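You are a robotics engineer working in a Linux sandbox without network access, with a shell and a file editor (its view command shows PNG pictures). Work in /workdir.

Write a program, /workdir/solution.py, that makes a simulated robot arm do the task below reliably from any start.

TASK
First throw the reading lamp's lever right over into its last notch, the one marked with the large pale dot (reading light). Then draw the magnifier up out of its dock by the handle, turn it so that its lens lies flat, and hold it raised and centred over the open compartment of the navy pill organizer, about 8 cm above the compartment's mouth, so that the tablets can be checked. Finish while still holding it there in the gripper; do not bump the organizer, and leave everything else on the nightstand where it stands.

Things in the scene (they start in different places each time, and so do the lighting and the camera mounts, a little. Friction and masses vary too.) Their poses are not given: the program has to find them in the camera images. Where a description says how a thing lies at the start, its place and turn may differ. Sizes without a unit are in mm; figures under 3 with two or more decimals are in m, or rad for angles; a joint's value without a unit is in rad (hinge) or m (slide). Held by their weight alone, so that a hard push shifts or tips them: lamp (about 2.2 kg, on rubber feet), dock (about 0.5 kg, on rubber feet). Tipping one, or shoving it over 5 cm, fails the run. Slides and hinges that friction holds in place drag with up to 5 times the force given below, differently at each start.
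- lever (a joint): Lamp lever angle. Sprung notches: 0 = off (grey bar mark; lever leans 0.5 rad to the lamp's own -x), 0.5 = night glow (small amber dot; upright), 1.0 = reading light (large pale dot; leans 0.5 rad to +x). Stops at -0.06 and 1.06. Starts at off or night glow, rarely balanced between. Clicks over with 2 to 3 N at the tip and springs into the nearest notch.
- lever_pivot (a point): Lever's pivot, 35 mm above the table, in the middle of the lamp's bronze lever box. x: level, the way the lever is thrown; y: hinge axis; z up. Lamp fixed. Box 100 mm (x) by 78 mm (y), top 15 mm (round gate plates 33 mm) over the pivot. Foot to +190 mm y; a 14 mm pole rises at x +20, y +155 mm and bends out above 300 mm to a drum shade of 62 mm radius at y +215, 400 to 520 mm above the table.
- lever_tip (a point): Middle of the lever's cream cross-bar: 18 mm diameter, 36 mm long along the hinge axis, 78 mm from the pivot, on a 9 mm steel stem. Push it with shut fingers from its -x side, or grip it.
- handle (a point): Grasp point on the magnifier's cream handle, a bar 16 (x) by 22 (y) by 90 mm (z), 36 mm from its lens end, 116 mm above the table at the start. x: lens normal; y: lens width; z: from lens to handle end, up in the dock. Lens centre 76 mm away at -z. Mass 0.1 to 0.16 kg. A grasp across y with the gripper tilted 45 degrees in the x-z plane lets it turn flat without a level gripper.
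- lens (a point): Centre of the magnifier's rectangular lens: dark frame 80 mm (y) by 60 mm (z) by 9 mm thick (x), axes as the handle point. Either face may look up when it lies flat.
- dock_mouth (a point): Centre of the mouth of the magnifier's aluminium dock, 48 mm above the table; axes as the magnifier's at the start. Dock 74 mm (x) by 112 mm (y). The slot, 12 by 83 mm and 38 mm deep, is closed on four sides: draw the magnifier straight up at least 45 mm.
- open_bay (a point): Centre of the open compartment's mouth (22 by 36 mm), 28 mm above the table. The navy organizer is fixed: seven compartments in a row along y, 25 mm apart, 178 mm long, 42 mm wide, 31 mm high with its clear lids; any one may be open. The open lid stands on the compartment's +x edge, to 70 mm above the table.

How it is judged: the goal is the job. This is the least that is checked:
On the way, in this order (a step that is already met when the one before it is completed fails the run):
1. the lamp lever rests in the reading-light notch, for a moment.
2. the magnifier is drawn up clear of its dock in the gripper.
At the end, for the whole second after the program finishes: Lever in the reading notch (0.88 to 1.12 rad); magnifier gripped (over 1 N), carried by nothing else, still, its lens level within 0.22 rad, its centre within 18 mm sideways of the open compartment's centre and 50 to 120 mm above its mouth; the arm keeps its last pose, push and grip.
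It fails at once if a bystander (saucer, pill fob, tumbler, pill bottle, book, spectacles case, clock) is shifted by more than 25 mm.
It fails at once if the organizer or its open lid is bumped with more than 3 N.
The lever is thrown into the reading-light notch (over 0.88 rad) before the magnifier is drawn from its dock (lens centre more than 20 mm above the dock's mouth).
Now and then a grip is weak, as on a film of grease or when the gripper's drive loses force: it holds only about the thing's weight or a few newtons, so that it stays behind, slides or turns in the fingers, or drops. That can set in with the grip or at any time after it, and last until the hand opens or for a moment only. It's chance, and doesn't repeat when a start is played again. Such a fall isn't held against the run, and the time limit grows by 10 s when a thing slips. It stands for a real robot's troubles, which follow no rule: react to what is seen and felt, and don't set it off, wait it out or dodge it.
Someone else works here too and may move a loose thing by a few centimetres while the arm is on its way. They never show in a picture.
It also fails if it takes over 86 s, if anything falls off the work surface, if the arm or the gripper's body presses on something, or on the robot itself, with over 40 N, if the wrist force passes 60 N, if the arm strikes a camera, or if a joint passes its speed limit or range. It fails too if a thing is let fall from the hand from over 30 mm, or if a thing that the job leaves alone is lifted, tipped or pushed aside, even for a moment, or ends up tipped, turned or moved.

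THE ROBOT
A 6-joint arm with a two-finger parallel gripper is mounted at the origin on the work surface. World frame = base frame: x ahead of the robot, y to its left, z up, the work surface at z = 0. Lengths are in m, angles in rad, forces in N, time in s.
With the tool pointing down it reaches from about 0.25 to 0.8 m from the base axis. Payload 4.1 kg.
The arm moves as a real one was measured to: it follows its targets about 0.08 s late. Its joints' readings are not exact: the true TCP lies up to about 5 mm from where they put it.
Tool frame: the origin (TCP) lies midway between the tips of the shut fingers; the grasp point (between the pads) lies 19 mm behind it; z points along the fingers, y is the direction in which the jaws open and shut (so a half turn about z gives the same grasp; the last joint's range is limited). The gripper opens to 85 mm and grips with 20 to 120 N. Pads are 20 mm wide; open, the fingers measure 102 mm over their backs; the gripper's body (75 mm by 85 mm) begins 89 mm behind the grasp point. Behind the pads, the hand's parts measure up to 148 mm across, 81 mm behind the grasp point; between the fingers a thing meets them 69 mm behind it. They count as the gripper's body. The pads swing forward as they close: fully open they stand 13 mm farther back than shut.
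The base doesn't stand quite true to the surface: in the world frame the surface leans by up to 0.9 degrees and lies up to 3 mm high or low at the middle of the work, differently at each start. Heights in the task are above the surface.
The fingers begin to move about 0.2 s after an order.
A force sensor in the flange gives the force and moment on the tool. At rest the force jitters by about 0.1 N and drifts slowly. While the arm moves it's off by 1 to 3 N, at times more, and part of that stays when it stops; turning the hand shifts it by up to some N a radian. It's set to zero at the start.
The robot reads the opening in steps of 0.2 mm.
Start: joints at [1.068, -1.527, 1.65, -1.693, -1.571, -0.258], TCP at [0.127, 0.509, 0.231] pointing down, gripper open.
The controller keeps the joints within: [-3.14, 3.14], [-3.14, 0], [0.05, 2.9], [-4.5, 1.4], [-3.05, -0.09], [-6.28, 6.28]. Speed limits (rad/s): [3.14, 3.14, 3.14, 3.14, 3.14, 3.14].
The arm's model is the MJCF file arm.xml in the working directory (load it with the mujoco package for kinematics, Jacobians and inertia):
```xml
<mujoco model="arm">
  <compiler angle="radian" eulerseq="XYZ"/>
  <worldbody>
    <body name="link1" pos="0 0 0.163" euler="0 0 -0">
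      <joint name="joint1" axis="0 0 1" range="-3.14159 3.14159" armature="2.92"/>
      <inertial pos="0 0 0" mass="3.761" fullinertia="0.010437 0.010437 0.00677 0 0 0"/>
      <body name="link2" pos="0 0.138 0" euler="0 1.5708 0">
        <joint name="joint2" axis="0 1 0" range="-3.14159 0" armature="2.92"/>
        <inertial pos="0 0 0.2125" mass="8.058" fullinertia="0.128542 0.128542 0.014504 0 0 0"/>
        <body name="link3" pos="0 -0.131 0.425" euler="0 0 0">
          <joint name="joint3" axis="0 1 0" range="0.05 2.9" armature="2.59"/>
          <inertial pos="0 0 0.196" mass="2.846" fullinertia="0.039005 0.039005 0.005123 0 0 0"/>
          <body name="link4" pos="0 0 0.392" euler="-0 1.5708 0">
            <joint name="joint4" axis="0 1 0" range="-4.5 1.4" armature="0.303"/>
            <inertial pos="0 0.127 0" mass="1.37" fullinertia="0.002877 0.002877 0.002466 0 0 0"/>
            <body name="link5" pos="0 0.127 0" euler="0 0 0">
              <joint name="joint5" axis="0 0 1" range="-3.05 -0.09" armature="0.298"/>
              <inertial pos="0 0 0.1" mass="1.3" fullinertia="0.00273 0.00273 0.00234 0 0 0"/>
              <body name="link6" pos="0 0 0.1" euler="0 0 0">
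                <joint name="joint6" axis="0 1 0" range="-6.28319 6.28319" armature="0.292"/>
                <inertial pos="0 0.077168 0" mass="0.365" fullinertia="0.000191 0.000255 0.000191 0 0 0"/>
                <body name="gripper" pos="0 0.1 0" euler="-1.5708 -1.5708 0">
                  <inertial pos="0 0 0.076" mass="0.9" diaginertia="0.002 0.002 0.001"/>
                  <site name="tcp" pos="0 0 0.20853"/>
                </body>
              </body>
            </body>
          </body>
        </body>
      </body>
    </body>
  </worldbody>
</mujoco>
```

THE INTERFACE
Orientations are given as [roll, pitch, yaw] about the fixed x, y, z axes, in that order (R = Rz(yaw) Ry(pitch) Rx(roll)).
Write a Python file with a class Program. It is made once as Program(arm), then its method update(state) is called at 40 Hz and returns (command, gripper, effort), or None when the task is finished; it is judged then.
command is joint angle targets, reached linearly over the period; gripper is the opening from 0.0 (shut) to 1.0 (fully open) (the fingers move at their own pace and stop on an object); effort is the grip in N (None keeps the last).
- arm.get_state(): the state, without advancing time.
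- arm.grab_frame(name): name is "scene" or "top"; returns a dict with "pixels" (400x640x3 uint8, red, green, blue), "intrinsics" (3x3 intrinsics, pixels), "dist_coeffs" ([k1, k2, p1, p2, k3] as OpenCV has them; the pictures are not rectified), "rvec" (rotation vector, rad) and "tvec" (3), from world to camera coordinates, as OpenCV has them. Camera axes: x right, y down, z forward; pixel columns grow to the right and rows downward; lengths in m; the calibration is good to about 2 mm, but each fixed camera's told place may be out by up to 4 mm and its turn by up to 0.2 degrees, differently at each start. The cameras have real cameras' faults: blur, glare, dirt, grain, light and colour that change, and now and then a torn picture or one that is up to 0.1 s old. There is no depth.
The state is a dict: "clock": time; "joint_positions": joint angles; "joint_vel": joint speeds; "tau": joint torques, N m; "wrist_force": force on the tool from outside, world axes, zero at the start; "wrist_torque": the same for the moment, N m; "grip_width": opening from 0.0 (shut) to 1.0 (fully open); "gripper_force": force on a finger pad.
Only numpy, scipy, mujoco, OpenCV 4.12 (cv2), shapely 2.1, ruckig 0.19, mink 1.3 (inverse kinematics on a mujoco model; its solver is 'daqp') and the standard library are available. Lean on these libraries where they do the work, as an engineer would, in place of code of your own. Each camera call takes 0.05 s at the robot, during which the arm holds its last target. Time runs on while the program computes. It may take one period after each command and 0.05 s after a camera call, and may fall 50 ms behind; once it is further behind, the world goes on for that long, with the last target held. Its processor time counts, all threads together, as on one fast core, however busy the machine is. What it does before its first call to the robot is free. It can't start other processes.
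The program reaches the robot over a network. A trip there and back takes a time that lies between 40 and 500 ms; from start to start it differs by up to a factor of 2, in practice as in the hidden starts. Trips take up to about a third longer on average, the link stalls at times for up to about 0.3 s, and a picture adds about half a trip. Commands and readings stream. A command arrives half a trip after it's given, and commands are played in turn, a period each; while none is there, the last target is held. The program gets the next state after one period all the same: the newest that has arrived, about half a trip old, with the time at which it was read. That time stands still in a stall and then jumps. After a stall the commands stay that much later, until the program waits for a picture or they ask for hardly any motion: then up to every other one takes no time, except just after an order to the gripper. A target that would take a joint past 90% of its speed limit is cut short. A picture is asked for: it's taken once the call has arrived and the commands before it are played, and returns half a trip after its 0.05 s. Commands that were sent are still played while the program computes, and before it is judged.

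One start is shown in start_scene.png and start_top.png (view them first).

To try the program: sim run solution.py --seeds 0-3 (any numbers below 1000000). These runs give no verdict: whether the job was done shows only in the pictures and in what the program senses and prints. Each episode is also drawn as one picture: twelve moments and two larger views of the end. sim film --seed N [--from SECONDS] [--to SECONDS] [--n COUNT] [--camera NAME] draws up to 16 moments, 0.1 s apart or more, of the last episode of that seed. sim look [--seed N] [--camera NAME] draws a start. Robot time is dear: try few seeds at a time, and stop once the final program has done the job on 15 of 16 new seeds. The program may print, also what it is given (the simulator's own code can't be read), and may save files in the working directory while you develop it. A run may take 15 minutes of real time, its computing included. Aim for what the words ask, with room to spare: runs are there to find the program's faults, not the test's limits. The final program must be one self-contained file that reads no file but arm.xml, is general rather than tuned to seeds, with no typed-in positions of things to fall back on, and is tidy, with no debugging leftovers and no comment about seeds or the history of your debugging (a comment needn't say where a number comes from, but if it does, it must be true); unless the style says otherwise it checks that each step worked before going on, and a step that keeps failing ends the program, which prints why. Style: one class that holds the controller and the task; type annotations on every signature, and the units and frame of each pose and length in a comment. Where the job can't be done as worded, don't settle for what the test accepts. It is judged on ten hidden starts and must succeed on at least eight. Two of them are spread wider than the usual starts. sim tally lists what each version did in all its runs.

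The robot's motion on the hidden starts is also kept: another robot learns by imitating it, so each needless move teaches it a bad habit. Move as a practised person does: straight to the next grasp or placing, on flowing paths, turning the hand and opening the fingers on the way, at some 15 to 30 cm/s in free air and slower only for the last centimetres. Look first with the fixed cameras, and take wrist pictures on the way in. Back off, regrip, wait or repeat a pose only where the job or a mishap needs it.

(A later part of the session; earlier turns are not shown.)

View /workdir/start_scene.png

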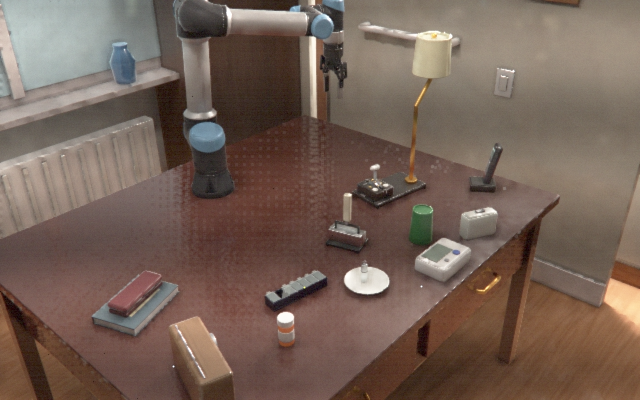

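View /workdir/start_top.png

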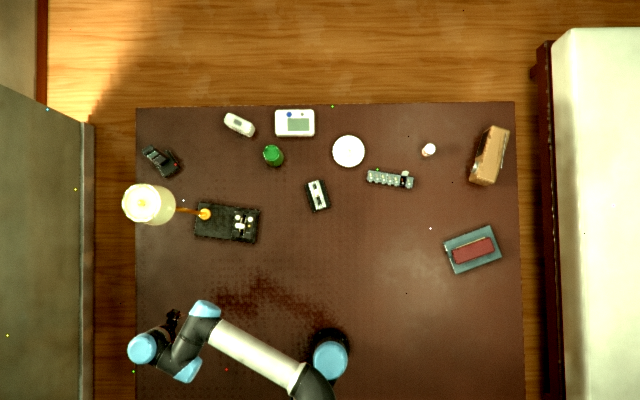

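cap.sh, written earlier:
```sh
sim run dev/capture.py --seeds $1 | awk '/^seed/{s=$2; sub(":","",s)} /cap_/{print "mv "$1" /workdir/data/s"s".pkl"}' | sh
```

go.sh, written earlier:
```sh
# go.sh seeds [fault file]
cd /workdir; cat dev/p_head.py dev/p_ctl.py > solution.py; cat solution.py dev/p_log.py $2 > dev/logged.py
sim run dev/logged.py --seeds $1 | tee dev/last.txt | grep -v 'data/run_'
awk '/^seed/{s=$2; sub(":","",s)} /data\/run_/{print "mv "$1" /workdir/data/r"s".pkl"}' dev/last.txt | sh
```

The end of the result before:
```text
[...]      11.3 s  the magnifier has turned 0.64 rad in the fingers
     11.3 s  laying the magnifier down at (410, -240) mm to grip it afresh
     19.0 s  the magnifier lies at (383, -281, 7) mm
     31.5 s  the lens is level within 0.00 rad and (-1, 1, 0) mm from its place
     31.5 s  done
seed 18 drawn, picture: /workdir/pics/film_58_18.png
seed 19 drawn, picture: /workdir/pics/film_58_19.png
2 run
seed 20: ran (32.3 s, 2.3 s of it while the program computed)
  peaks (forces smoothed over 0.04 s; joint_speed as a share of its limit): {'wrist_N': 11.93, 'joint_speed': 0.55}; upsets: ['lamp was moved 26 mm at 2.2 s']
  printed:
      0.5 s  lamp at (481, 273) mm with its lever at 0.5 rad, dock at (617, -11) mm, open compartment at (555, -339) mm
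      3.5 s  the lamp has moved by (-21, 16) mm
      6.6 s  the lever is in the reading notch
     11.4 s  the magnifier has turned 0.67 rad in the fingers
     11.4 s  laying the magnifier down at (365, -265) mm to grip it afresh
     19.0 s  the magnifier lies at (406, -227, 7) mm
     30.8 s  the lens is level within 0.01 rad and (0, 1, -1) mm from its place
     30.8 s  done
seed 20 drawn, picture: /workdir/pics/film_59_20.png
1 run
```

```bash
cd /workdir; sim run solution.py --seeds 100-115
```

```text
seed 100: ran (14.41 s, 1.02 s of it while the program computed)
  peaks (forces smoothed over 0.04 s; joint_speed as a share of its limit): {'wrist_N': 4.73, 'joint_speed': 0.43}
  printed:
      0.7 s  lamp at (498, 442) mm with its lever at 0.5 rad, dock at (547, -149) mm, open compartment at (488, 75) mm
      7.5 s  the lever is in the reading notch
     13.0 s  the lens is level within 0.02 rad and (1, -3, 2) mm from its place
     13.0 s  done
seed 101: ran (13.63 s, 0.9 s of it while the program computed)
  peaks (forces smoothed over 0.04 s; joint_speed as a share of its limit): {'wrist_N': 5.0, 'joint_speed': 0.52}
  printed:
      0.6 s  lamp at (444, 268) mm with its lever at 0.5 rad, dock at (479, 117) mm, open compartment at (475, -132) mm
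      6.2 s  the lever is in the reading notch
     12.2 s  the lens is level within 0.01 rad and (1, -1, 2) mm from its place
     12.2 s  done
seed 102: ran (15.57 s, 1.27 s of it while the program computed)
  peaks (forces smoothed over 0.04 s; joint_speed as a share of its limit): {'wrist_N': 5.17, 'joint_speed': 0.59}; upsets: ['lamp was moved 26 mm at 3.0 s']
  printed:
      0.9 s  lamp at (498, 336) mm with its lever at 0.5 rad, dock at (566, 122) mm, open compartment at (461, -275) mm
      4.5 s  the lamp has moved by (-26, 8) mm
      7.4 s  the lever is in the reading notch
     14.1 s  the lens is level within 0.02 rad and (2, 2, 1) mm from its place
     14.1 s  done
seed 103: ran (25.09 s, 7.29 s of it while the program computed)
  peaks (forces smoothed over 0.04 s; joint_speed as a share of its limit): {'wrist_N': 4.8, 'joint_speed': 0.38}; upsets: ['lamp was moved 18 mm at 9.8 s']
  printed:
      5.9 s  lamp at (594, 399) mm with its lever at 0.5 rad, dock at (635, -296) mm, open compartment at (561, 86) mm
     11.1 s  the lamp is hard to see; taking it to be where it was
     11.1 s  the lamp has moved by (0, 0) mm
     16.1 s  the lamp is hard to see; taking it to be where it was
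     16.1 s  the lamp has moved by (0, 0) mm
     16.1 s  the lever is in the reading notch
     20.8 s  the magnifier has turned 0.30 rad in the fingers
     23.0 s  the lens is level within 0.01 rad and (-2, -4, -2) mm from its place
     23.0 s  done
seed 104: ran (15.07 s, 0.75 s of it while the program computed)
  peaks (forces smoothed over 0.04 s; joint_speed as a share of its limit): {'wrist_N': 5.89, 'joint_speed': 0.39}
  printed:
      0.4 s  lamp at (472, 453) mm with its lever at 0.0 rad, dock at (594, -389) mm, open compartment at (625, 99) mm
      8.0 s  the lever is in the reading notch
     13.7 s  the lens is level within 0.02 rad and (-1, -2, 2) mm from its place
     13.7 s  done
seed 105: ran (19.32 s, 2.54 s of it while the program computed)
  peaks (forces smoothed over 0.04 s; joint_speed as a share of its limit): {'wrist_N': 4.62, 'joint_speed': 0.35}; upsets: ['lamp was moved 29 mm at 5.6 s']
  printed:
      2.6 s  lamp at (587, 329) mm with its lever at 0.0 rad, dock at (536, -299) mm, open compartment at (425, 106) mm
      6.6 s  the lamp has moved by (22, 19) mm
     11.8 s  the lever is in the reading notch
     17.9 s  the lens is level within 0.00 rad and (0, 0, 0) mm from its place
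     17.9 s  done
seed 106: ran (16.2 s, 1.17 s of it while the program computed)
  peaks (forces smoothed over 0.04 s; joint_speed as a share of its limit): {'wrist_N': 4.44, 'joint_speed': 0.35}
  printed:
      0.6 s  lamp at (572, 396) mm with its lever at 0.5 rad, dock at (482, -314) mm, open compartment at (593, 97) mm
      8.8 s  the lever is in the reading notch
     14.8 s  the lens is level within 0.03 rad and (0, 1, -2) mm from its place
     14.8 s  done
seed 107: ran (16.28 s, 2.62 s of it while the program computed)
  peaks (forces smoothed over 0.04 s; joint_speed as a share of its limit): {'wrist_N': 4.34, 'joint_speed': 0.43}
  printed:
      0.5 s  lamp at (643, 185) mm with its lever at 0.5 rad, dock at (478, -3) mm, open compartment at (624, -163) mm
      7.4 s  the lever is in the reading notch
     14.2 s  the lens is level within 0.01 rad and (1, -3, 5) mm from its place
     14.2 s  done
seed 108: ran (14.07 s, 0.91 s of it while the program computed)
  peaks (forces smoothed over 0.04 s; joint_speed as a share of its limit): {'wrist_N': 5.32, 'joint_speed': 0.32}; upsets: ['lamp was moved 27 mm at 2.5 s']
  printed:
      0.5 s  lamp at (542, 304) mm with its lever at 0.5 rad, dock at (501, 51) mm, open compartment at (607, -236) mm
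      3.8 s  the lamp has moved by (-15, -22) mm
      6.6 s  the lever is in the reading notch
     12.7 s  the lens is level within 0.01 rad and (-5, 3, -2) mm from its place
     12.7 s  done
seed 109: ran (41.01 s, 5.88 s of it while the program computed)
  peaks (forces smoothed over 0.04 s; joint_speed as a share of its limit): {'wrist_N': 5.14, 'joint_speed': 0.45}
  printed:
      7.8 s  lamp at (493, 240) mm with its lever at 0.0 rad, dock at (475, -159) mm, open compartment at (527, 54) mm
     15.8 s  the lever does not seem to have gone over
     21.7 s  the lever does not seem to have gone over
     27.7 s  the lever does not seem to have gone over
     33.7 s  the lever is in the reading notch
     39.5 s  the lens is level within 0.04 rad and (-1, -4, 3) mm from its place
     39.5 s  done
seed 110: ran (15.21 s, 7.47 s of it while the program computed)
  peaks (forces smoothed over 0.04 s; joint_speed as a share of its limit): {'wrist_N': 0.02, 'joint_speed': 0.0}
  printed:
     11.2 s  giving up: the lamp, the dock and the open compartment cannot all be made out
seed 111: ran (14.6 s, 0.82 s of it while the program computed)
  peaks (forces smoothed over 0.04 s; joint_speed as a share of its limit): {'wrist_N': 4.93, 'joint_speed': 0.47}
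  printed:
      0.5 s  lamp at (440, 337) mm with its lever at 0.0 rad, dock at (627, -22) mm, open compartment at (486, -205) mm
      6.8 s  the lever is in the reading notch
     13.2 s  the lens is level within 0.01 rad and (1, -1, 1) mm from its place
     13.2 s  done
seed 112: ran (18.35 s, 0.82 s of it while the program computed)
  peaks (forces smoothed over 0.04 s; joint_speed as a share of its limit): {'wrist_N': 5.47, 'joint_speed': 0.57}
  printed:
      0.4 s  lamp at (481, 345) mm with its lever at 0.0 rad, dock at (570, 5) mm, open compartment at (486, -345) mm
      6.2 s  the lever is in the reading notch
      8.3 s  the magnifier has slipped or caught on something
      8.3 s  laying the magnifier down at (395, -145) mm to grip it afresh
      9.6 s  the magnifier is in its dock
     16.9 s  the lens is level within 0.02 rad and (-1, 1, -1) mm from its place
     16.9 s  done
seed 113: ran (17.39 s, 0.76 s of it while the program computed)
  peaks (forces smoothed over 0.04 s; joint_speed as a share of its limit): {'wrist_N': 7.0, 'joint_speed': 0.5}
  printed:
      0.4 s  lamp at (515, 366) mm with its lever at 0.5 rad, dock at (494, 134) mm, open compartment at (434, -252) mm
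      5.8 s  the lever is in the reading notch
      7.9 s  the magnifier has slipped or caught on something
      7.9 s  laying the magnifier down at (280, 250) mm to grip it afresh
      9.2 s  the magnifier is in its dock
     16.0 s  the lens is level within 0.00 rad and (0, 0, 0) mm from its place
     16.0 s  done
seed 114: ran (23.98 s, 6.47 s of it while the program computed)
  peaks (forces smoothed over 0.04 s; joint_speed as a share of its limit): {'wrist_N': 7.08, 'joint_speed': 0.39}
  printed:
      8.6 s  lamp at (439, 262) mm with its lever at 0.0 rad, dock at (525, 97) mm, open compartment at (537, -262) mm
     16.6 s  the lever is in the reading notch
     22.5 s  the lens is level within 0.05 rad and (0, -2, 2) mm from its place
     22.5 s  done
seed 115: ran (14.04 s, 0.68 s of it while the program computed)
  peaks (forces smoothed over 0.04 s; joint_speed as a share of its limit): {'wrist_N': 7.32, 'joint_speed': 0.29}
  printed:
      0.5 s  lamp at (555, 277) mm with its lever at 0.0 rad, dock at (466, 22) mm, open compartment at (510, -309) mm
      6.5 s  the lever is in the reading notch
     12.7 s  the lens is level within 0.01 rad and (1, -1, 1) mm from its place
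     12.7 s  done
seed 100 drawn, picture: /workdir/pics/film_75_100.png
seed 101 drawn, picture: /workdir/pics/film_75_101.png
seed 102 drawn, picture: /workdir/pics/film_75_102.png
seed 103 drawn, picture: /workdir/pics/film_75_103.png
seed 104 drawn, picture: /workdir/pics/film_75_104.png
seed 105 drawn, picture: /workdir/pics/film_75_105.png
seed 106 drawn, picture: /workdir/pics/film_75_106.png
seed 107 drawn, picture: /workdir/pics/film_75_107.png
seed 108 drawn, picture: /workdir/pics/film_75_108.png
seed 109 drawn, picture: /workdir/pics/film_75_109.png
seed 111 drawn, picture: /workdir/pics/film_75_111.png
seed 112 drawn, picture: /workdir/pics/film_75_112.png
seed 113 drawn, picture: /workdir/pics/film_75_113.png
seed 114 drawn, picture: /workdir/pics/film_75_114.png
seed 115 drawn, picture: /workdir/pics/film_75_115.png
16 run
```

```bash
cd /workdir; for s in 103 105 107 109-110 114; do sh dev/cap.sh $s; done; cd dev; cat > m3.py <<'E'
from common import *
import sys
t=[]
for s in sys.argv[1:]:
    d=load(s); a=cv2.resize(avg(d['top'][:1])[90:290,90:530],None,fx=2,fy=2,interpolation=cv2.INTER_CUBIC); b=cv2.resize(avg(d['scene'][:1])[130:330,150:520],None,fx=2,fy=2,interpolation=cv2.INTER_CUBIC)
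    cv2.putText(a,s,(5,20),0,.7,(255,255,0),2); t.append(np.hstack([a,b]))
save('z',np.vstack(t))
E
python m3.py 103 105 109 110 114
cat > t8.py <<'E'
from common import *
import sys,time
from sol import *
cv2.setNumThreads(1)
for s in sys.argv[1:]:
    d=load(s); V=[make_view(d[n][:1]) for n in CAMERAS]
    for name,pt,h,Y,sl in (('dock',FULL_DOCK,.05,HALF_TURN,1.2),('lamp',LAMP,.035,FULL_TURN,.5),('org',ORGANIZER,.03,HALF_TURN,.5)):
        G=search(V[0],pt,h,WORK_AREA,Y,5); R=[locate(V,pt,[g],1,sl,.003) for g in G]; b=max(R,key=lambda r:r[0])
        print(s,name,np.round([r[0] for r in R],2),b[1].round(3),[round(likeness([v],on_table(pt)(b[1])),2) for v in b[2]])
        if name=='dock': V=b[2]
        if name=='org': print('   bays',[np.round([likeness(w,on_table(organizer_with(y))(b[1])) for y in BAY_PITCH*np.arange(-3,4)],2) for w in (b[2][:1],b[2][1:])])
E
OMP_NUM_THREADS=1 python t8.py 103 105 109 110 114
```

View /workdir/pics/z.png

```text
103 dock [0.4  0.29 0.25 0.17 0.05] [ 0.635 -0.296  0.002 -1.387] [0.9, -0.11]
103 lamp [0.25 0.12 0.06 0.07 0.02] [0.593 0.399 0.    0.365] [0.57, -0.06]
103 org [0.59 0.3  0.29 0.27 0.21] [ 0.563  0.112 -0.005 -0.034] [0.68, 0.5]
   bays [array([0.46, 0.41, 0.83, 0.43, 0.53, 0.51, 0.46]), array([0.45, 0.54, 0.36, 0.43, 0.43, 0.41, 0.5 ])]
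105 dock [0.5  0.25 0.12 0.18 0.25] [ 0.536 -0.299 -0.    -1.638] [0.91, 0.09]
105 lamp [ 0.38  0.1   0.18 -0.02  0.06] [0.587 0.329 0.002 0.199] [0.62, 0.14]
105 org [0.28 0.42 0.28 0.24 0.26] [ 0.42   0.082  0.003 -0.225] [0.51, 0.33]
   bays [array([0.34, 0.41, 0.4 , 0.39, 0.61, 0.35, 0.44]), array([0.28, 0.31, 0.31, 0.28, 0.43, 0.26, 0.27])]
109 dock [0.35 0.23 0.25 0.24 0.1 ] [ 0.475 -0.159 -0.     1.423] [0.89, -0.19]
109 lamp [0.35 0.18 0.18 0.15 0.06] [ 0.493  0.24   0.    -0.26 ] [0.6, 0.11]
109 org [0.51 0.29 0.27 0.23 0.13] [ 0.543  0.007 -0.001  0.306] [0.62, 0.4]
   bays [array([0.41, 0.47, 0.46, 0.48, 0.41, 0.74, 0.4 ]), array([0.38, 0.31, 0.35, 0.33, 0.34, 0.3 , 0.41])]
110 dock [0.5  0.31 0.32 0.15 0.2 ] [ 0.578  0.148 -0.001 -1.151] [0.91, 0.1]
110 lamp [0.35 0.12 0.15 0.11 0.02] [ 0.469  0.362 -0.001 -0.078] [0.57, 0.12]
110 org [0.31 0.19 0.32 0.09 0.28] [ 0.82   0.342  0.    -1.035] [0.63, 0.01]
   bays [array([0.61, 0.59, 0.46, 0.5 , 0.52, 0.5 , 0.41]), array([ 0.02, -0.  , -0.02, -0.04, -0.04, -0.04, -0.05])]
114 dock [0.39 0.31 0.29 0.26 0.19] [ 0.525  0.097  0.    -1.406] [0.88, -0.1]
114 lamp [0.35 0.06 0.01 0.16 0.15] [ 0.439  0.262  0.    -0.163] [0.58, 0.13]
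114 org [0.58 0.32 0.4  0.16 0.35] [ 0.537 -0.262  0.002 -0.239] [0.58, 0.58]
   bays [array([0.42, 0.47, 0.39, 0.63, 0.4 , 0.45, 0.41]), array([0.57, 0.52, 0.51, 0.5 , 0.49, 0.52, 0.51])]
```

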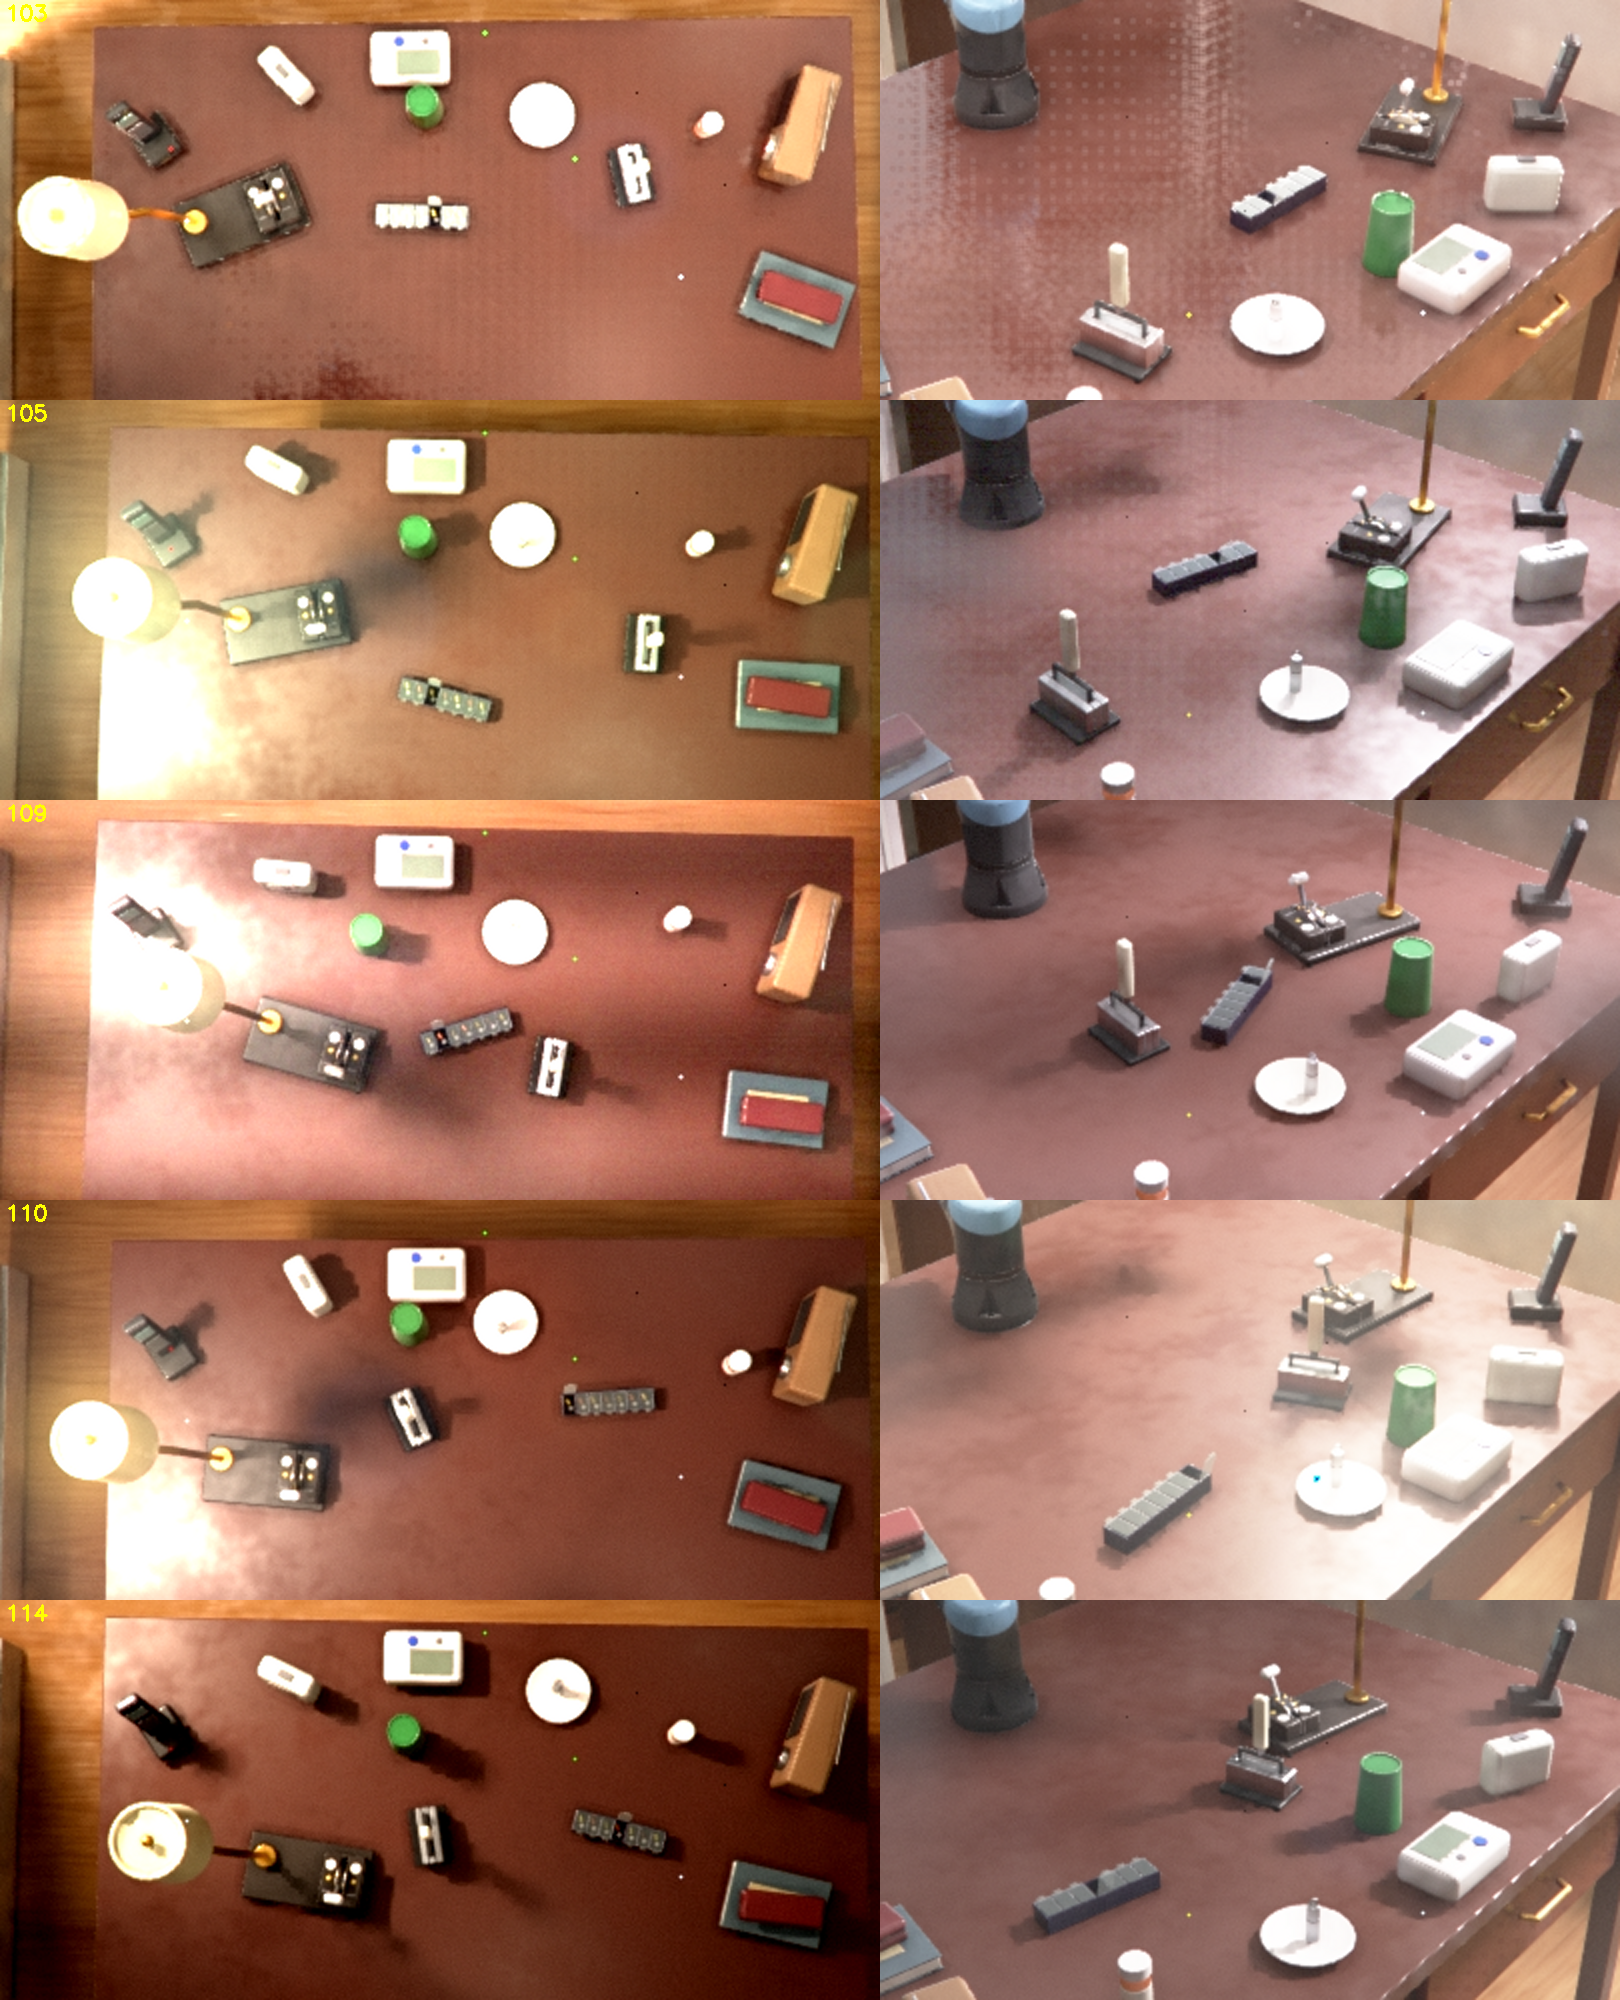

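```bash
cd /workdir/dev && cat p_head.py
```

```bash
cd /workdir/dev && sed -n 1,400p p_ctl.py
```

```bash
cd /workdir/dev && sed -n '401,$p' p_ctl.py; cat t8.py common.py cap.sh go.sh
```

```text
"""Throw the lamp's lever, then hold the magnifier flat over the organizer's open compartment.

Things are found by fitting simple solid models to the pictures of both fixed cameras. Motions are
blended straight legs of the tool, checked against a coarse model of the arm and the scene.

Units are m, rad, s and N, except for the model dimensions given to box() and rod(), which are mm.
A pose is a 4x4 transform into the world (base) frame, unless its comment names another frame.
A place is where a thing stands: x, y, the table's height there (m) and yaw (rad), in the world frame.
"""
from __future__ import annotations

from collections import deque
from collections.abc import Callable, Generator, Sequence
from typing import Any

import cv2
import mink
import mujoco
import numpy as np
import ruckig
from scipy.spatial.transform import Rotation

Array = np.ndarray
Vector = Sequence[float] | Array
Patch = tuple[str, Array, Array | None]  # paint, corners (m), outward normal (None: seen from all sides)
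Shape = Callable[[Array], list[Patch]]  # parameters -> patches in the world frame, back to front
View = dict[str, Any]  # a picture, its calibration and the mask of pixels that the arm leaves clear
Leg = tuple[Array, float, float]  # TCP pose to reach (world), speed (m/s), opening on the way (m)
Command = tuple[Array, float, float]  # joint targets (rad), opening (0 to 1), grip (N)
Steps = Generator[Command, None, Any]

PERIOD = 0.025  # s
UP = np.array([0.0, 0.0, 1.0])  # world frame
FAST, NEAR, SLOW, CREEP = 0.28, 0.14, 0.07, 0.002  # m/s: free air, near things, in contact, feeling out
TURN_RADIUS = 0.2  # m of travel that one rad of turning counts as
MAX_OPENING, WIDE, NARROW, SHUT = 0.085, 0.072, 0.052, 0.0  # m between the pads
PAD_SETBACK = 0.019  # m from the TCP back to the grasp point, along tool z
PAD_SWING = 0.004  # m that the pads move forward as they close from NARROW
TOOL_LENGTH = 0.29  # m from the pads to the point that the wrist torque is taken about
FLICK = 0.18  # m/s: brisk enough that the lever clicks over before the lamp can start to slide
GRIP, LIGHT_GRIP, WEAK_GRIP = 80.0, 20.0, 25.0  # N: for carrying, for pivoting, too little to carry
BUMP = 9.0  # N of unexpected force that stops a move
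STANDOFF = 0.085  # m back along tool z, where the last look before a grasp is taken
COLLISION_COST = 20.0  # rad of joint travel that a route through a thing counts as
MARGIN = 0.025  # m that routes try to keep from things
TRIES = 4

PIVOT_HEIGHT, LEVER_LENGTH = 0.035, 0.078  # m above the table; m from pivot to cross-bar
NOTCHES = (0.0, 0.5, 1.0)  # rad: off, night glow, reading light
LEVER_GAP = 0.017  # m from the cross-bar's axis to the TCP when the shut fingers touch it
PUSH_APEX, PUSH_RADIUS = 0.101, 0.053  # m: the fingertips' path, its top above the table and its radius there
HANDLE_HEIGHT = 0.116  # m, handle point above the table when docked
HANDLE_WIDTH = 0.022  # m, along the magnifier's y
LENS = np.array([0.0, 0.0, -0.076, 1.0])  # m, lens centre in the magnifier's frame
RIM = np.array([(0, y, z, 1) for y in (-0.036, 0, 0.036) for z in (-0.102, -0.076, -0.05)])  # m, likewise
DRAW = 0.115  # m straight up: the lens clears the slot even if the handle slides in the fingers
BAY_HEIGHT, BAY_PITCH = 0.028, 0.025  # m above the table; m between compartments
HOLD_HEIGHT = 0.08  # m, lens centre above the compartment's mouth
CARRY_HEIGHT = 0.2  # m, lens above the table: a magnifier that swings down still clears the lid

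# Spheres that cover the arm: body, first and last centre (m, body frame), radius (m), number, and
# how far the centres move along y per m of opening.
ARM_SPHERES = (
    ("link2", (0, 0, 0), (0, 0, 0.425), 0.068, 8, 0),
    ("link3", (0, 0, 0), (0, 0, 0.392), 0.052, 10, 0),
    ("link4", (0, -0.01, 0), (0, 0.127, 0), 0.048, 5, 0),
    ("link5", (0, 0, -0.02), (0, 0, 0.1), 0.048, 5, 0),
    ("link6", (0, -0.02, 0), (0, 0.1, 0), 0.048, 5, 0),
    ("gripper", (0, 0, 0.03), (0, 0, 0.08), 0.044, 3, 0),
    ("gripper", (0, -0.042, 0.105), (0, -0.012, 0.135), 0.022, 3, -0.25),
    ("gripper", (0, 0.042, 0.105), (0, 0.012, 0.135), 0.022, 3, 0.25),
    ("gripper", (0, -0.005, 0.155), (0, -0.002, 0.2), 0.009, 5, -0.5),
    ("gripper", (0, 0.005, 0.155), (0, 0.002, 0.2), 0.009, 5, 0.5),
)

CAMERAS = ("top", "scene")
WORK_AREA = np.array([(0.15, -0.62), (0.88, 0.72)])  # m, least and greatest x, y searched (world frame)
HALF_TURN, FULL_TURN = (np.radians(np.arange(-limit, limit, 10)) for limit in (90, 180))  # yaws searched
SUPERSAMPLE = 3
CELL = 0.005  # m per pixel of the table map that is searched
PAINT = {  # rough red, green, blue; a face "paint axis" falls back on "paint"
    "table": (135, 80, 72), "bronze": (70, 65, 55), "brass": (235, 170, 60), "pole": (160, 100, 40),
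    "pale": (250, 250, 245), "cream": (250, 245, 230), "steel": (190, 185, 175), "slot": (25, 22, 20),
    "rubber": (50, 45, 40), "alu": (140, 110, 105), "alu 2": (210, 205, 200), "frame": (50, 48, 45),
    "navy": (45, 45, 65), "lids": (165, 170, 170), "bay": (40, 35, 45), "flap": (200, 180, 170),
    "glass": (190, 185, 180),
}


# ---------------------------------------------------------------- geometry and models

def pose(xyz: Vector = (0, 0, 0), rotvec: Vector = (0, 0, 0)) -> Array:
    """Pose from a translation (m) and a rotation vector (rad), both in the parent frame."""
    result = np.eye(4)
    result[:3, :3] = cv2.Rodrigues(np.asarray(rotvec, float))[0]
    result[:3, 3] = xyz
    return result


def standing(place: Array) -> Array:
    """World pose of a thing on the table, from its place: x, y, table height (m), yaw (rad)."""
    return pose(place[:3], place[3] * UP)


def turn_between(first: Array, second: Array) -> Array:
    """Rotation vector (rad, world frame) that turns one pose into the other."""
    return Rotation.from_matrix(second[:3, :3] @ first[:3, :3].T).as_rotvec()


def between(first: Array, second: Array, share: float) -> Array:
    """The pose that lies a share (0 to 1) of the way from one pose to another."""
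    result = pose(first[:3, 3] + share * (second[:3, 3] - first[:3, 3]), share * turn_between(first, second))
    result[:3, :3] = result[:3, :3] @ first[:3, :3]
    return result


def millimetres(lengths: Array) -> str:
    """Lengths (m) as text."""
    return f"({', '.join(str(round(1000 * length)) for length in lengths)}) mm"


def box(paint: str, x: Vector, y: Vector, z: Vector) -> list[Patch]:
    """Faces of a box, from its extents (mm, the thing's own frame)."""
    corners = np.array([(a, b, c) for a in x for b in y for c in z]) / 1000
    return [(f"{paint} {axis}", corners[corners[:, axis] == edge], side * np.eye(3)[axis])
            for axis in range(3)
            for side, edge in ((-1, corners[:, axis].min()), (1, corners[:, axis].max()))]


def rod(paint: str, start: Vector, end: Vector, radius: float, axis: int = 2) -> list[Patch]:
    """A cylinder along one axis, from its end centres and radius (mm, the thing's own frame)."""
    angles = np.linspace(0, 2 * np.pi, 12, endpoint=False)
    ring = radius * np.roll(np.c_[np.cos(angles), np.sin(angles), 0 * angles], axis - 2, axis=1)
    return [(paint, np.vstack([ring + start, ring + end]) / 1000, None)]


def placed(patches: list[Patch], frame: Array) -> list[Patch]:
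    """The patches carried from their own frame to the pose `frame`."""
    turn = frame[:3, :3]
    return [(paint, corners @ turn.T + frame[:3, 3], None if normal is None else turn @ normal)
            for paint, corners, normal in patches]


# The origins of these lie on the table: under the lever's pivot, the dock's mouth, the organizer's middle.
LEVER_BOX = (box("bronze box", (-50, 50), (-39, 39), (17, 50)) + box("slot", (-48, 48), (-5, 5), (49.9, 50))
             + [patch for paint, x, radius in (("pale", 25, 10.5), ("brass dot", 0, 5.5)) for y in (-24, 24)
                for patch in rod(paint, (x, y, 50), (x, y, 51), radius)])
LAMP = (box("bronze", (-65, 65), (-50, 190), (2, 17)) + rod("brass", (20, 155, 24), (20, 155, 30), 21)
        + rod("pole", (20, 155, 30), (20, 155, 300), 7) + LEVER_BOX
        + box("steel gate", (-20, 20), (-9.5, -6.5), (58, 64)) + box("steel gate", (-20, 20), (6.5, 9.5), (58, 64)))
DOCK = box("rubber", (-37, 37), (-56, 56), (1, 10)) + box("alu", (-20, 20), (-53, 53), (10, 48))
ORGANIZER = box("navy", (-21, 21), (-89, 89), (0, 28)) + box("lids", (-21, 20), (-87, 87), (28, 31))
# The cross-bar's origin is the pivot, with z along the stem; the magnifier's is its handle point.
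CROSS_BAR = rod("cream", (0, -18, 78), (0, 18, 78), 9, axis=1)
HANDLE = box("cream", (-8, 8), (-11, 11), (-36, 54))
MAGNIFIER = (box("frame", (-3, 3), (-38.5, 38.5), (-105, -47)) + box("glass", (-3, 3), (-33.5, 33.5), (-100, -52))[:2]
             + box("steel", (-4, 4), (-5, 5), (-47, -36)) + HANDLE)
# The dock with what shows of the magnifier, in the dock's frame.
FULL_DOCK = (DOCK + box("frame", (-4.5, 4.5), (-40, -35), (48, 70)) + box("frame", (-4.5, 4.5), (35, 40), (48, 70))
             + box("frame", (-4.5, 4.5), (-40, 40), (65, 70)) + placed(HANDLE, pose(HANDLE_HEIGHT * UP)))


def on_table(patches: list[Patch]) -> Shape:
    """The shape of a thing that stands on the table; its parameters are its place."""
    return lambda place: placed(patches, standing(place))


def cross_bar_at(angle: float) -> list[Patch]:
    """The lever's cross-bar at its joint angle (rad), in the lamp's frame."""
    return placed(CROSS_BAR, pose(PIVOT_HEIGHT * UP, (0, angle - 0.5, 0)))


def organizer_with(bay: float) -> list[Patch]:
    """The organizer with the compartment at y = `bay` (m, own frame) open."""
    y = 1000 * bay
    return (ORGANIZER + box("bay", (-20, 19), (y - 12, y + 12), (30.9, 31))
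            + box("flap", (21, 23), (y - 11, y + 11), (31, 70)))


# ---------------------------------------------------------------- vision

def make_view(frames: list[dict[str, Any]]) -> View:
    """Merge frames of one camera into a view."""
    frame = frames[0]
    camera = pose(np.ravel(frame["tvec"]), np.ravel(frame["rvec"]))  # world to camera
    image = np.mean([np.asarray(each["pixels"], np.float32) for each in frames], axis=0)
    return {"image": cv2.GaussianBlur(image, (3, 3), 0.5), "clear": np.ones(image.shape[:2], np.uint8),
            "camera": camera, "eye": np.linalg.inv(camera)[:3, 3],
            "intrinsics": np.asarray(frame["intrinsics"], float),
            "distortion": np.asarray(frame["dist_coeffs"], float)}


def shifted(view: View, shift: Array) -> View:
    """The view with its calibration corrected by `shift` pixels (column, row)."""
    intrinsics = view["intrinsics"].copy()
    intrinsics[:2, 2] += shift
    return {**view, "intrinsics": intrinsics}


def project(view: View, points: Array) -> Array:
    """Pixel column and row of points (m, world frame)."""
    local = points @ view["camera"][:3, :3].T + view["camera"][:3, 3]
    return cv2.projectPoints(local, np.zeros(3), np.zeros(3), view["intrinsics"], view["distortion"])[0][:, 0]


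def outlines(view: View, patches: list[Patch]) -> list[tuple[str, Array]]:
    """Paint and pixel corners of the patches that face the camera."""
    facing = [patch for patch in patches if patch[2] is None or patch[2] @ (view["eye"] - patch[1][0]) > 0]
    pixels = project(view, np.vstack([patch[1] for patch in facing]))
    ends = np.cumsum([len(patch[1]) for patch in facing])
    return [(patch[0], pixels[end - len(patch[1]):end]) for patch, end in zip(facing, ends)]


def window_round(view: View, polygons: list[tuple[str, Array]]) -> tuple[Array, Array]:
    """First and last pixel of a window round the polygons, leaving out the lamp's tall pole."""
    pixels = np.vstack([corners for paint, corners in polygons if paint != "pole"])
    size = np.array(view["image"].shape[1::-1])
    first = np.clip(pixels.min(0).astype(int) - 6, 0, size - 8)
    return first, np.clip(pixels.max(0).astype(int) + 8, first + 8, size)


def render(polygons: list[tuple[str, Array]], first: Array, last: Array, paints: list[str], values: Array) -> Array:
    """Draw polygons softly into a window; values[0] fills the background, values[i + 1] paints[i]."""
    width, height = last - first
    canvas = np.zeros((height * SUPERSAMPLE, width * SUPERSAMPLE), np.uint8)
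    for paint, corners in polygons:
        if paint in paints:
            sixteenths = ((corners - first + 0.5) * (16 * SUPERSAMPLE) - 8).astype(np.int32)
            cv2.fillConvexPoly(canvas, cv2.convexHull(sixteenths), paints.index(paint) + 1, cv2.LINE_8, 4)
    fine = np.take(values.astype(np.float32), canvas, axis=0)
    return cv2.GaussianBlur(cv2.resize(fine, (width, height), interpolation=cv2.INTER_AREA), (5, 5), 0.7)


def render_nominal(polygons: list[tuple[str, Array]], first: Array, last: Array) -> Array:
    """Red, green, blue and coverage of polygons in their rough colours on the table."""
    paints = sorted({paint for paint, _ in polygons})
    colours = [(*PAINT["table"], 0)] + [(*PAINT.get(paint, PAINT[paint.split()[0]]), 1) for paint in paints]
    return render(polygons, first, last, paints, np.array(colours))


def features(image: Array) -> list[Array]:
    """Brightness and redness: the table is red and the things on it are not."""
    red, green, blue = (image[..., channel] for channel in range(3))
    redness = cv2.GaussianBlur((red - green) / (red + green + 40), (5, 5), 0.8)
    return [np.sqrt(np.maximum(green + blue, 0) + 20), redness]


def band_pass(layer: Array, fine: float, wide: float) -> Array:
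    """The detail of a picture layer between two blur sizes (pixels)."""
    return cv2.GaussianBlur(layer, (0, 0), fine) - cv2.GaussianBlur(layer, (0, 0), wide)


def likeness(views: list[View], patches: list[Patch], blur: float = 0.0) -> float:
    """Correlation (-1 to 1) between the fine detail of the patches and of the visible pixels.

    A `blur` (pixels) makes it forgive a rough guess.
    """
    total, weight = 0.0, 1e-6
    for view in views:
        polygons = outlines(view, patches)
        first, last = window_round(view, polygons)
        window = np.s_[first[1]:last[1], first[0]:last[0]]
        model = render_nominal(polygons, first, last)
        near = cv2.dilate((model[..., 3] > 0.3).astype(np.uint8), np.ones((7, 7), np.uint8))
        keep = (near & view["clear"][window]) > 0
        if keep.sum() < 40:
            continue
        share = keep.sum() / near.sum()
        for part, wide, pair in zip((0.7, 0.3), (2.5, 5), zip(features(model), features(view["image"][window]))):
            drawn, seen = (band_pass(each, blur + 0.1, wide + 2 * blur)[keep] for each in pair)
            drawn, seen = drawn - drawn.mean(), seen - seen.mean()
            total += share * part * (drawn @ seen) / (np.linalg.norm(drawn) * np.linalg.norm(seen) + 1e-9)
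        weight += share
    return float(total / max(weight, 0.5))


def visible_share(view: View, patches: list[Patch]) -> float:
    """The share of the patches' pixels that the arm leaves clear."""
    polygons = outlines(view, patches)
    first, last = window_round(view, polygons)
    cover = render_nominal(polygons, first, last)[..., 3]
    return float((cover * view["clear"][first[1]:last[1], first[0]:last[0]]).sum() / (cover.sum() + 1e-6))


def normal_equations(view: View, shape: Shape, params: Array, steps: Array) -> tuple[Array, Array]:
    """Gauss-Newton matrix and gradient for a shape's parameters and the view's pixel shift.

    Every paint gets the colour that suits the picture best, so the lighting does not matter.
    """
    count = len(params) + 2
    polygons = outlines(view, shape(params))
    first, last = window_round(view, polygons)
    window = np.s_[first[1]:last[1], first[0]:last[0]]
    paints = sorted({paint for paint, _ in polygons})
    cover = render(polygons, first, last, paints, np.eye(len(paints) + 1))
    near = cv2.dilate((cover[..., 0] < 0.7).astype(np.uint8), np.ones((9, 9), np.uint8))
    keep = (near & view["clear"][window]) > 0
    if keep.sum() < 60:
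        return np.zeros((count, count)), np.zeros(count)

    slope = np.argwhere(keep) / 30
    basis = np.c_[np.ones(len(slope)), slope - slope.mean(0), cover[keep][:, 1:]]
    seen, weights = view["image"][window][keep], np.ones(len(basis))
    for _ in range(3):
        weighted = basis.T * weights
        solver = np.linalg.solve(weighted @ basis + 0.05 * np.eye(basis.shape[1]), weighted)
        colours = solver @ seen
        residual = seen - basis @ colours
        error = (residual ** 2).sum(1)
        scale = 4 * np.median(error) + 30
        weights = 1 / (1 + error / scale)

    values = np.vstack([np.zeros(3), colours[3:]])
    columns = []
    for step, change in zip(steps, np.diag(steps)):
        if step == 0:
            columns.append(np.zeros_like(seen))
            continue
        ahead, behind = (render(outlines(view, shape(params + side * change)), first, last, paints, values)
                         for side in (1, -1))
        columns.append((ahead - behind)[keep] / (2 * step))
    columns += [-gradient[keep] for gradient in np.gradient(cover @ values, axis=(1, 0))]
    jacobian = np.stack(columns, -1).reshape(len(basis), -1)
    jacobian = (jacobian - basis @ (solver @ jacobian)).reshape(-1, count)
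    weighted = jacobian.T * np.repeat(weights, 3) / (40 * scale)  # the pixels' errors are far from independent
    return weighted @ jacobian, weighted @ residual.ravel()


def fit(views: list[View], shape: Shape, start: Array, steps: Vector, spread: Vector,
        slack: float) -> tuple[Array, list[View]]:
    """Refine a shape's parameters; also return the views with their calibration made to agree.

    `steps` are the parameters' difference steps (0 holds one), `spread` says how far they may stray
    from `start`, and `slack` how many pixels the calibration may be out.
    """
    count, steps = len(start), np.asarray(steps, float)
    prior = np.r_[start, np.zeros(2 * len(views))]
    stiffness = 1 / np.r_[spread, np.full(2 * len(views), slack)] ** 2
    reach = np.r_[np.where(steps > 0, 3 * steps, 1), np.full(2 * len(views), 1.5)]
    guess, corrected = prior.copy(), views
    for _ in range(6):
        matrix, gradient = np.diag(stiffness), stiffness * (prior - guess)
        for number, view in enumerate(corrected):
            index = np.r_[:count, count + 2 * number, count + 2 * number + 1]
            block, pull = normal_equations(view, shape, guess[:count], steps)
            matrix[np.ix_(index, index)] += block
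            gradient[index] += pull
        change = np.linalg.solve(matrix, gradient)
        size = np.abs(change / reach).max()
        guess += change / max(1.0, size)
        corrected = [shifted(view, shift) for view, shift in zip(views, guess[count:].reshape(-1, 2))]
        if size < 0.08:
            break
    return guess[:count], corrected


def table_map(view: View, height: float, area: Array) -> Array:
    """The picture as seen from straight above, x along the columns and y down the rows.

    `area` holds the least and the greatest x, y, and `height` the z that is mapped (m, world frame).
    """
    x, y = (np.arange(low, high, 4 * CELL) for low, high in zip(area[0] + 1.5 * CELL, area[1]))
    grid = np.stack([*np.meshgrid(x, y), np.full((len(y), len(x)), height)], -1)
    pixels = project(view, grid.reshape(-1, 3)).astype(np.float32).reshape(len(y), len(x), 2)
    image = view["image"].copy()
    image[view["clear"] == 0] = np.median(image[pixels[..., 1].astype(int).clip(0, image.shape[0] - 1),
                                                pixels[..., 0].astype(int).clip(0, image.shape[1] - 1)], (0, 1))
    return cv2.remap(image, cv2.resize(pixels, None, fx=4, fy=4), None, cv2.INTER_LINEAR,
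                     borderMode=cv2.BORDER_REPLICATE)


def search(view: View, patches: list[Patch], height: float, area: Array, yaws: Array, count: int) -> list[Array]:
    """The likeliest places (x, y, 0 in m, yaw in rad; world frame) of a thing in a view from above."""
    polygons = [(paint, corners[:, :2] / CELL) for paint, corners, normal in patches
                if normal is None or normal[2] > 0.5]
    extent = np.vstack([corners for _, corners in polygons])
    first = np.floor(extent.min(0)).astype(int) - 3
    templates = features(render_nominal(polygons, first, np.ceil(extent.max(0)).astype(int) + 4))
    maps = features(table_map(view, height, area))
    for layers in (templates, maps):
        layers[0] = band_pass(layers[0], 0.1, 5)
    corners = np.array([(0, 0), (1, 0), (0, 1), (1, 1)]) * maps[0].shape[::-1]
    found = []
    for yaw in yaws:
        turn = pose(rotvec=yaw * UP)[:2, :2]
        turned = corners @ turn
        warp = np.c_[turn, turn @ turned.min(0)]
        size = np.ceil(np.ptp(turned, axis=0)).astype(int)
        score = sum(part * cv2.matchTemplate(
            cv2.warpAffine(layer, warp, size, flags=cv2.INTER_LINEAR | cv2.WARP_INVERSE_MAP,
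                           borderValue=float(layer.mean())), template, cv2.TM_CCOEFF_NORMED)
            for part, layer, template in zip((0.65, 0.35), maps, templates))
        for _ in range(count):
            _, best, _, peak = cv2.minMaxLoc(score)
            cv2.circle(score, peak, 8, -1, -1)
            found.append((best, *(area[0] + CELL * warp @ np.r_[peak - first, 1]), 0.0, yaw))
    places: list[Array] = []
    for _, *place in sorted(found, reverse=True):
        if len(places) < count and all(np.linalg.norm(other[:2] - place[:2]) > 0.04 for other in places):
            places.append(np.array(place))
    return places


def locate(views: list[View], patches: list[Patch], guesses: list[Array], sure: float, slack: float,
           rise: float) -> tuple[float, Array, list[View]]:
    """Refine guessed places until one's likeness passes `sure`: likeness, place and corrected views.

    The calibration may be out by `slack` pixels and the table's height by `rise` m.
    """
    shape, results = on_table(patches), []
    for guess in sorted(guesses, key=lambda place: -likeness(views, shape(place))):
        place, corrected = fit(views, shape, guess, (0.002, 0.002, 0.002, 0.03), (0.05, 0.05, rise, 1), slack)
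        results.append((likeness(corrected, shape(place)), place, corrected))
        if results[-1][0] > sure:
            break
    return max(results, key=lambda result: result[0])


def displacement(before: View, now: View, patches: list[Patch], height: float) -> tuple[float, Array]:
    """How well a thing matches between two views of one camera, and how far it has gone (m, world x, y).

    `patches` (world frame) are where it was, and its middle is at z = `height` (m).
    """
    reach = 22  # pixels
    polygons = outlines(before, patches)
    first, last = window_round(before, polygons)
    mask = cv2.dilate((render_nominal(polygons, first, last)[..., 3] > 0.3).astype(np.uint8), np.ones((3, 3), np.uint8))
    size = tuple(last - first + 2 * reach)
    crop = np.c_[np.eye(2), reach - first]
    details = []
    for view in (before, now):
        brightness = features(cv2.warpAffine(view["image"], crop, size, borderMode=cv2.BORDER_REPLICATE))[0]
        details.append(band_pass(brightness, 0.7, 3) * cv2.warpAffine(view["clear"], crop, size))
    scores = cv2.matchTemplate(details[1], details[0][reach:-reach, reach:-reach], cv2.TM_CCORR_NORMED, mask=mask)
    _, best, _, peak = cv2.minMaxLoc(np.nan_to_num(scores, posinf=0, neginf=0))
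    middle = np.r_[np.vstack([corners for _, corners, _ in patches])[:, :2].mean(0), height]
    pixels = project(now, middle + 0.01 * np.eye(4, 3, k=-1))
    return best, 0.01 * np.linalg.solve((pixels[1:3] - pixels[0]).T, np.array(peak) - reach)
```

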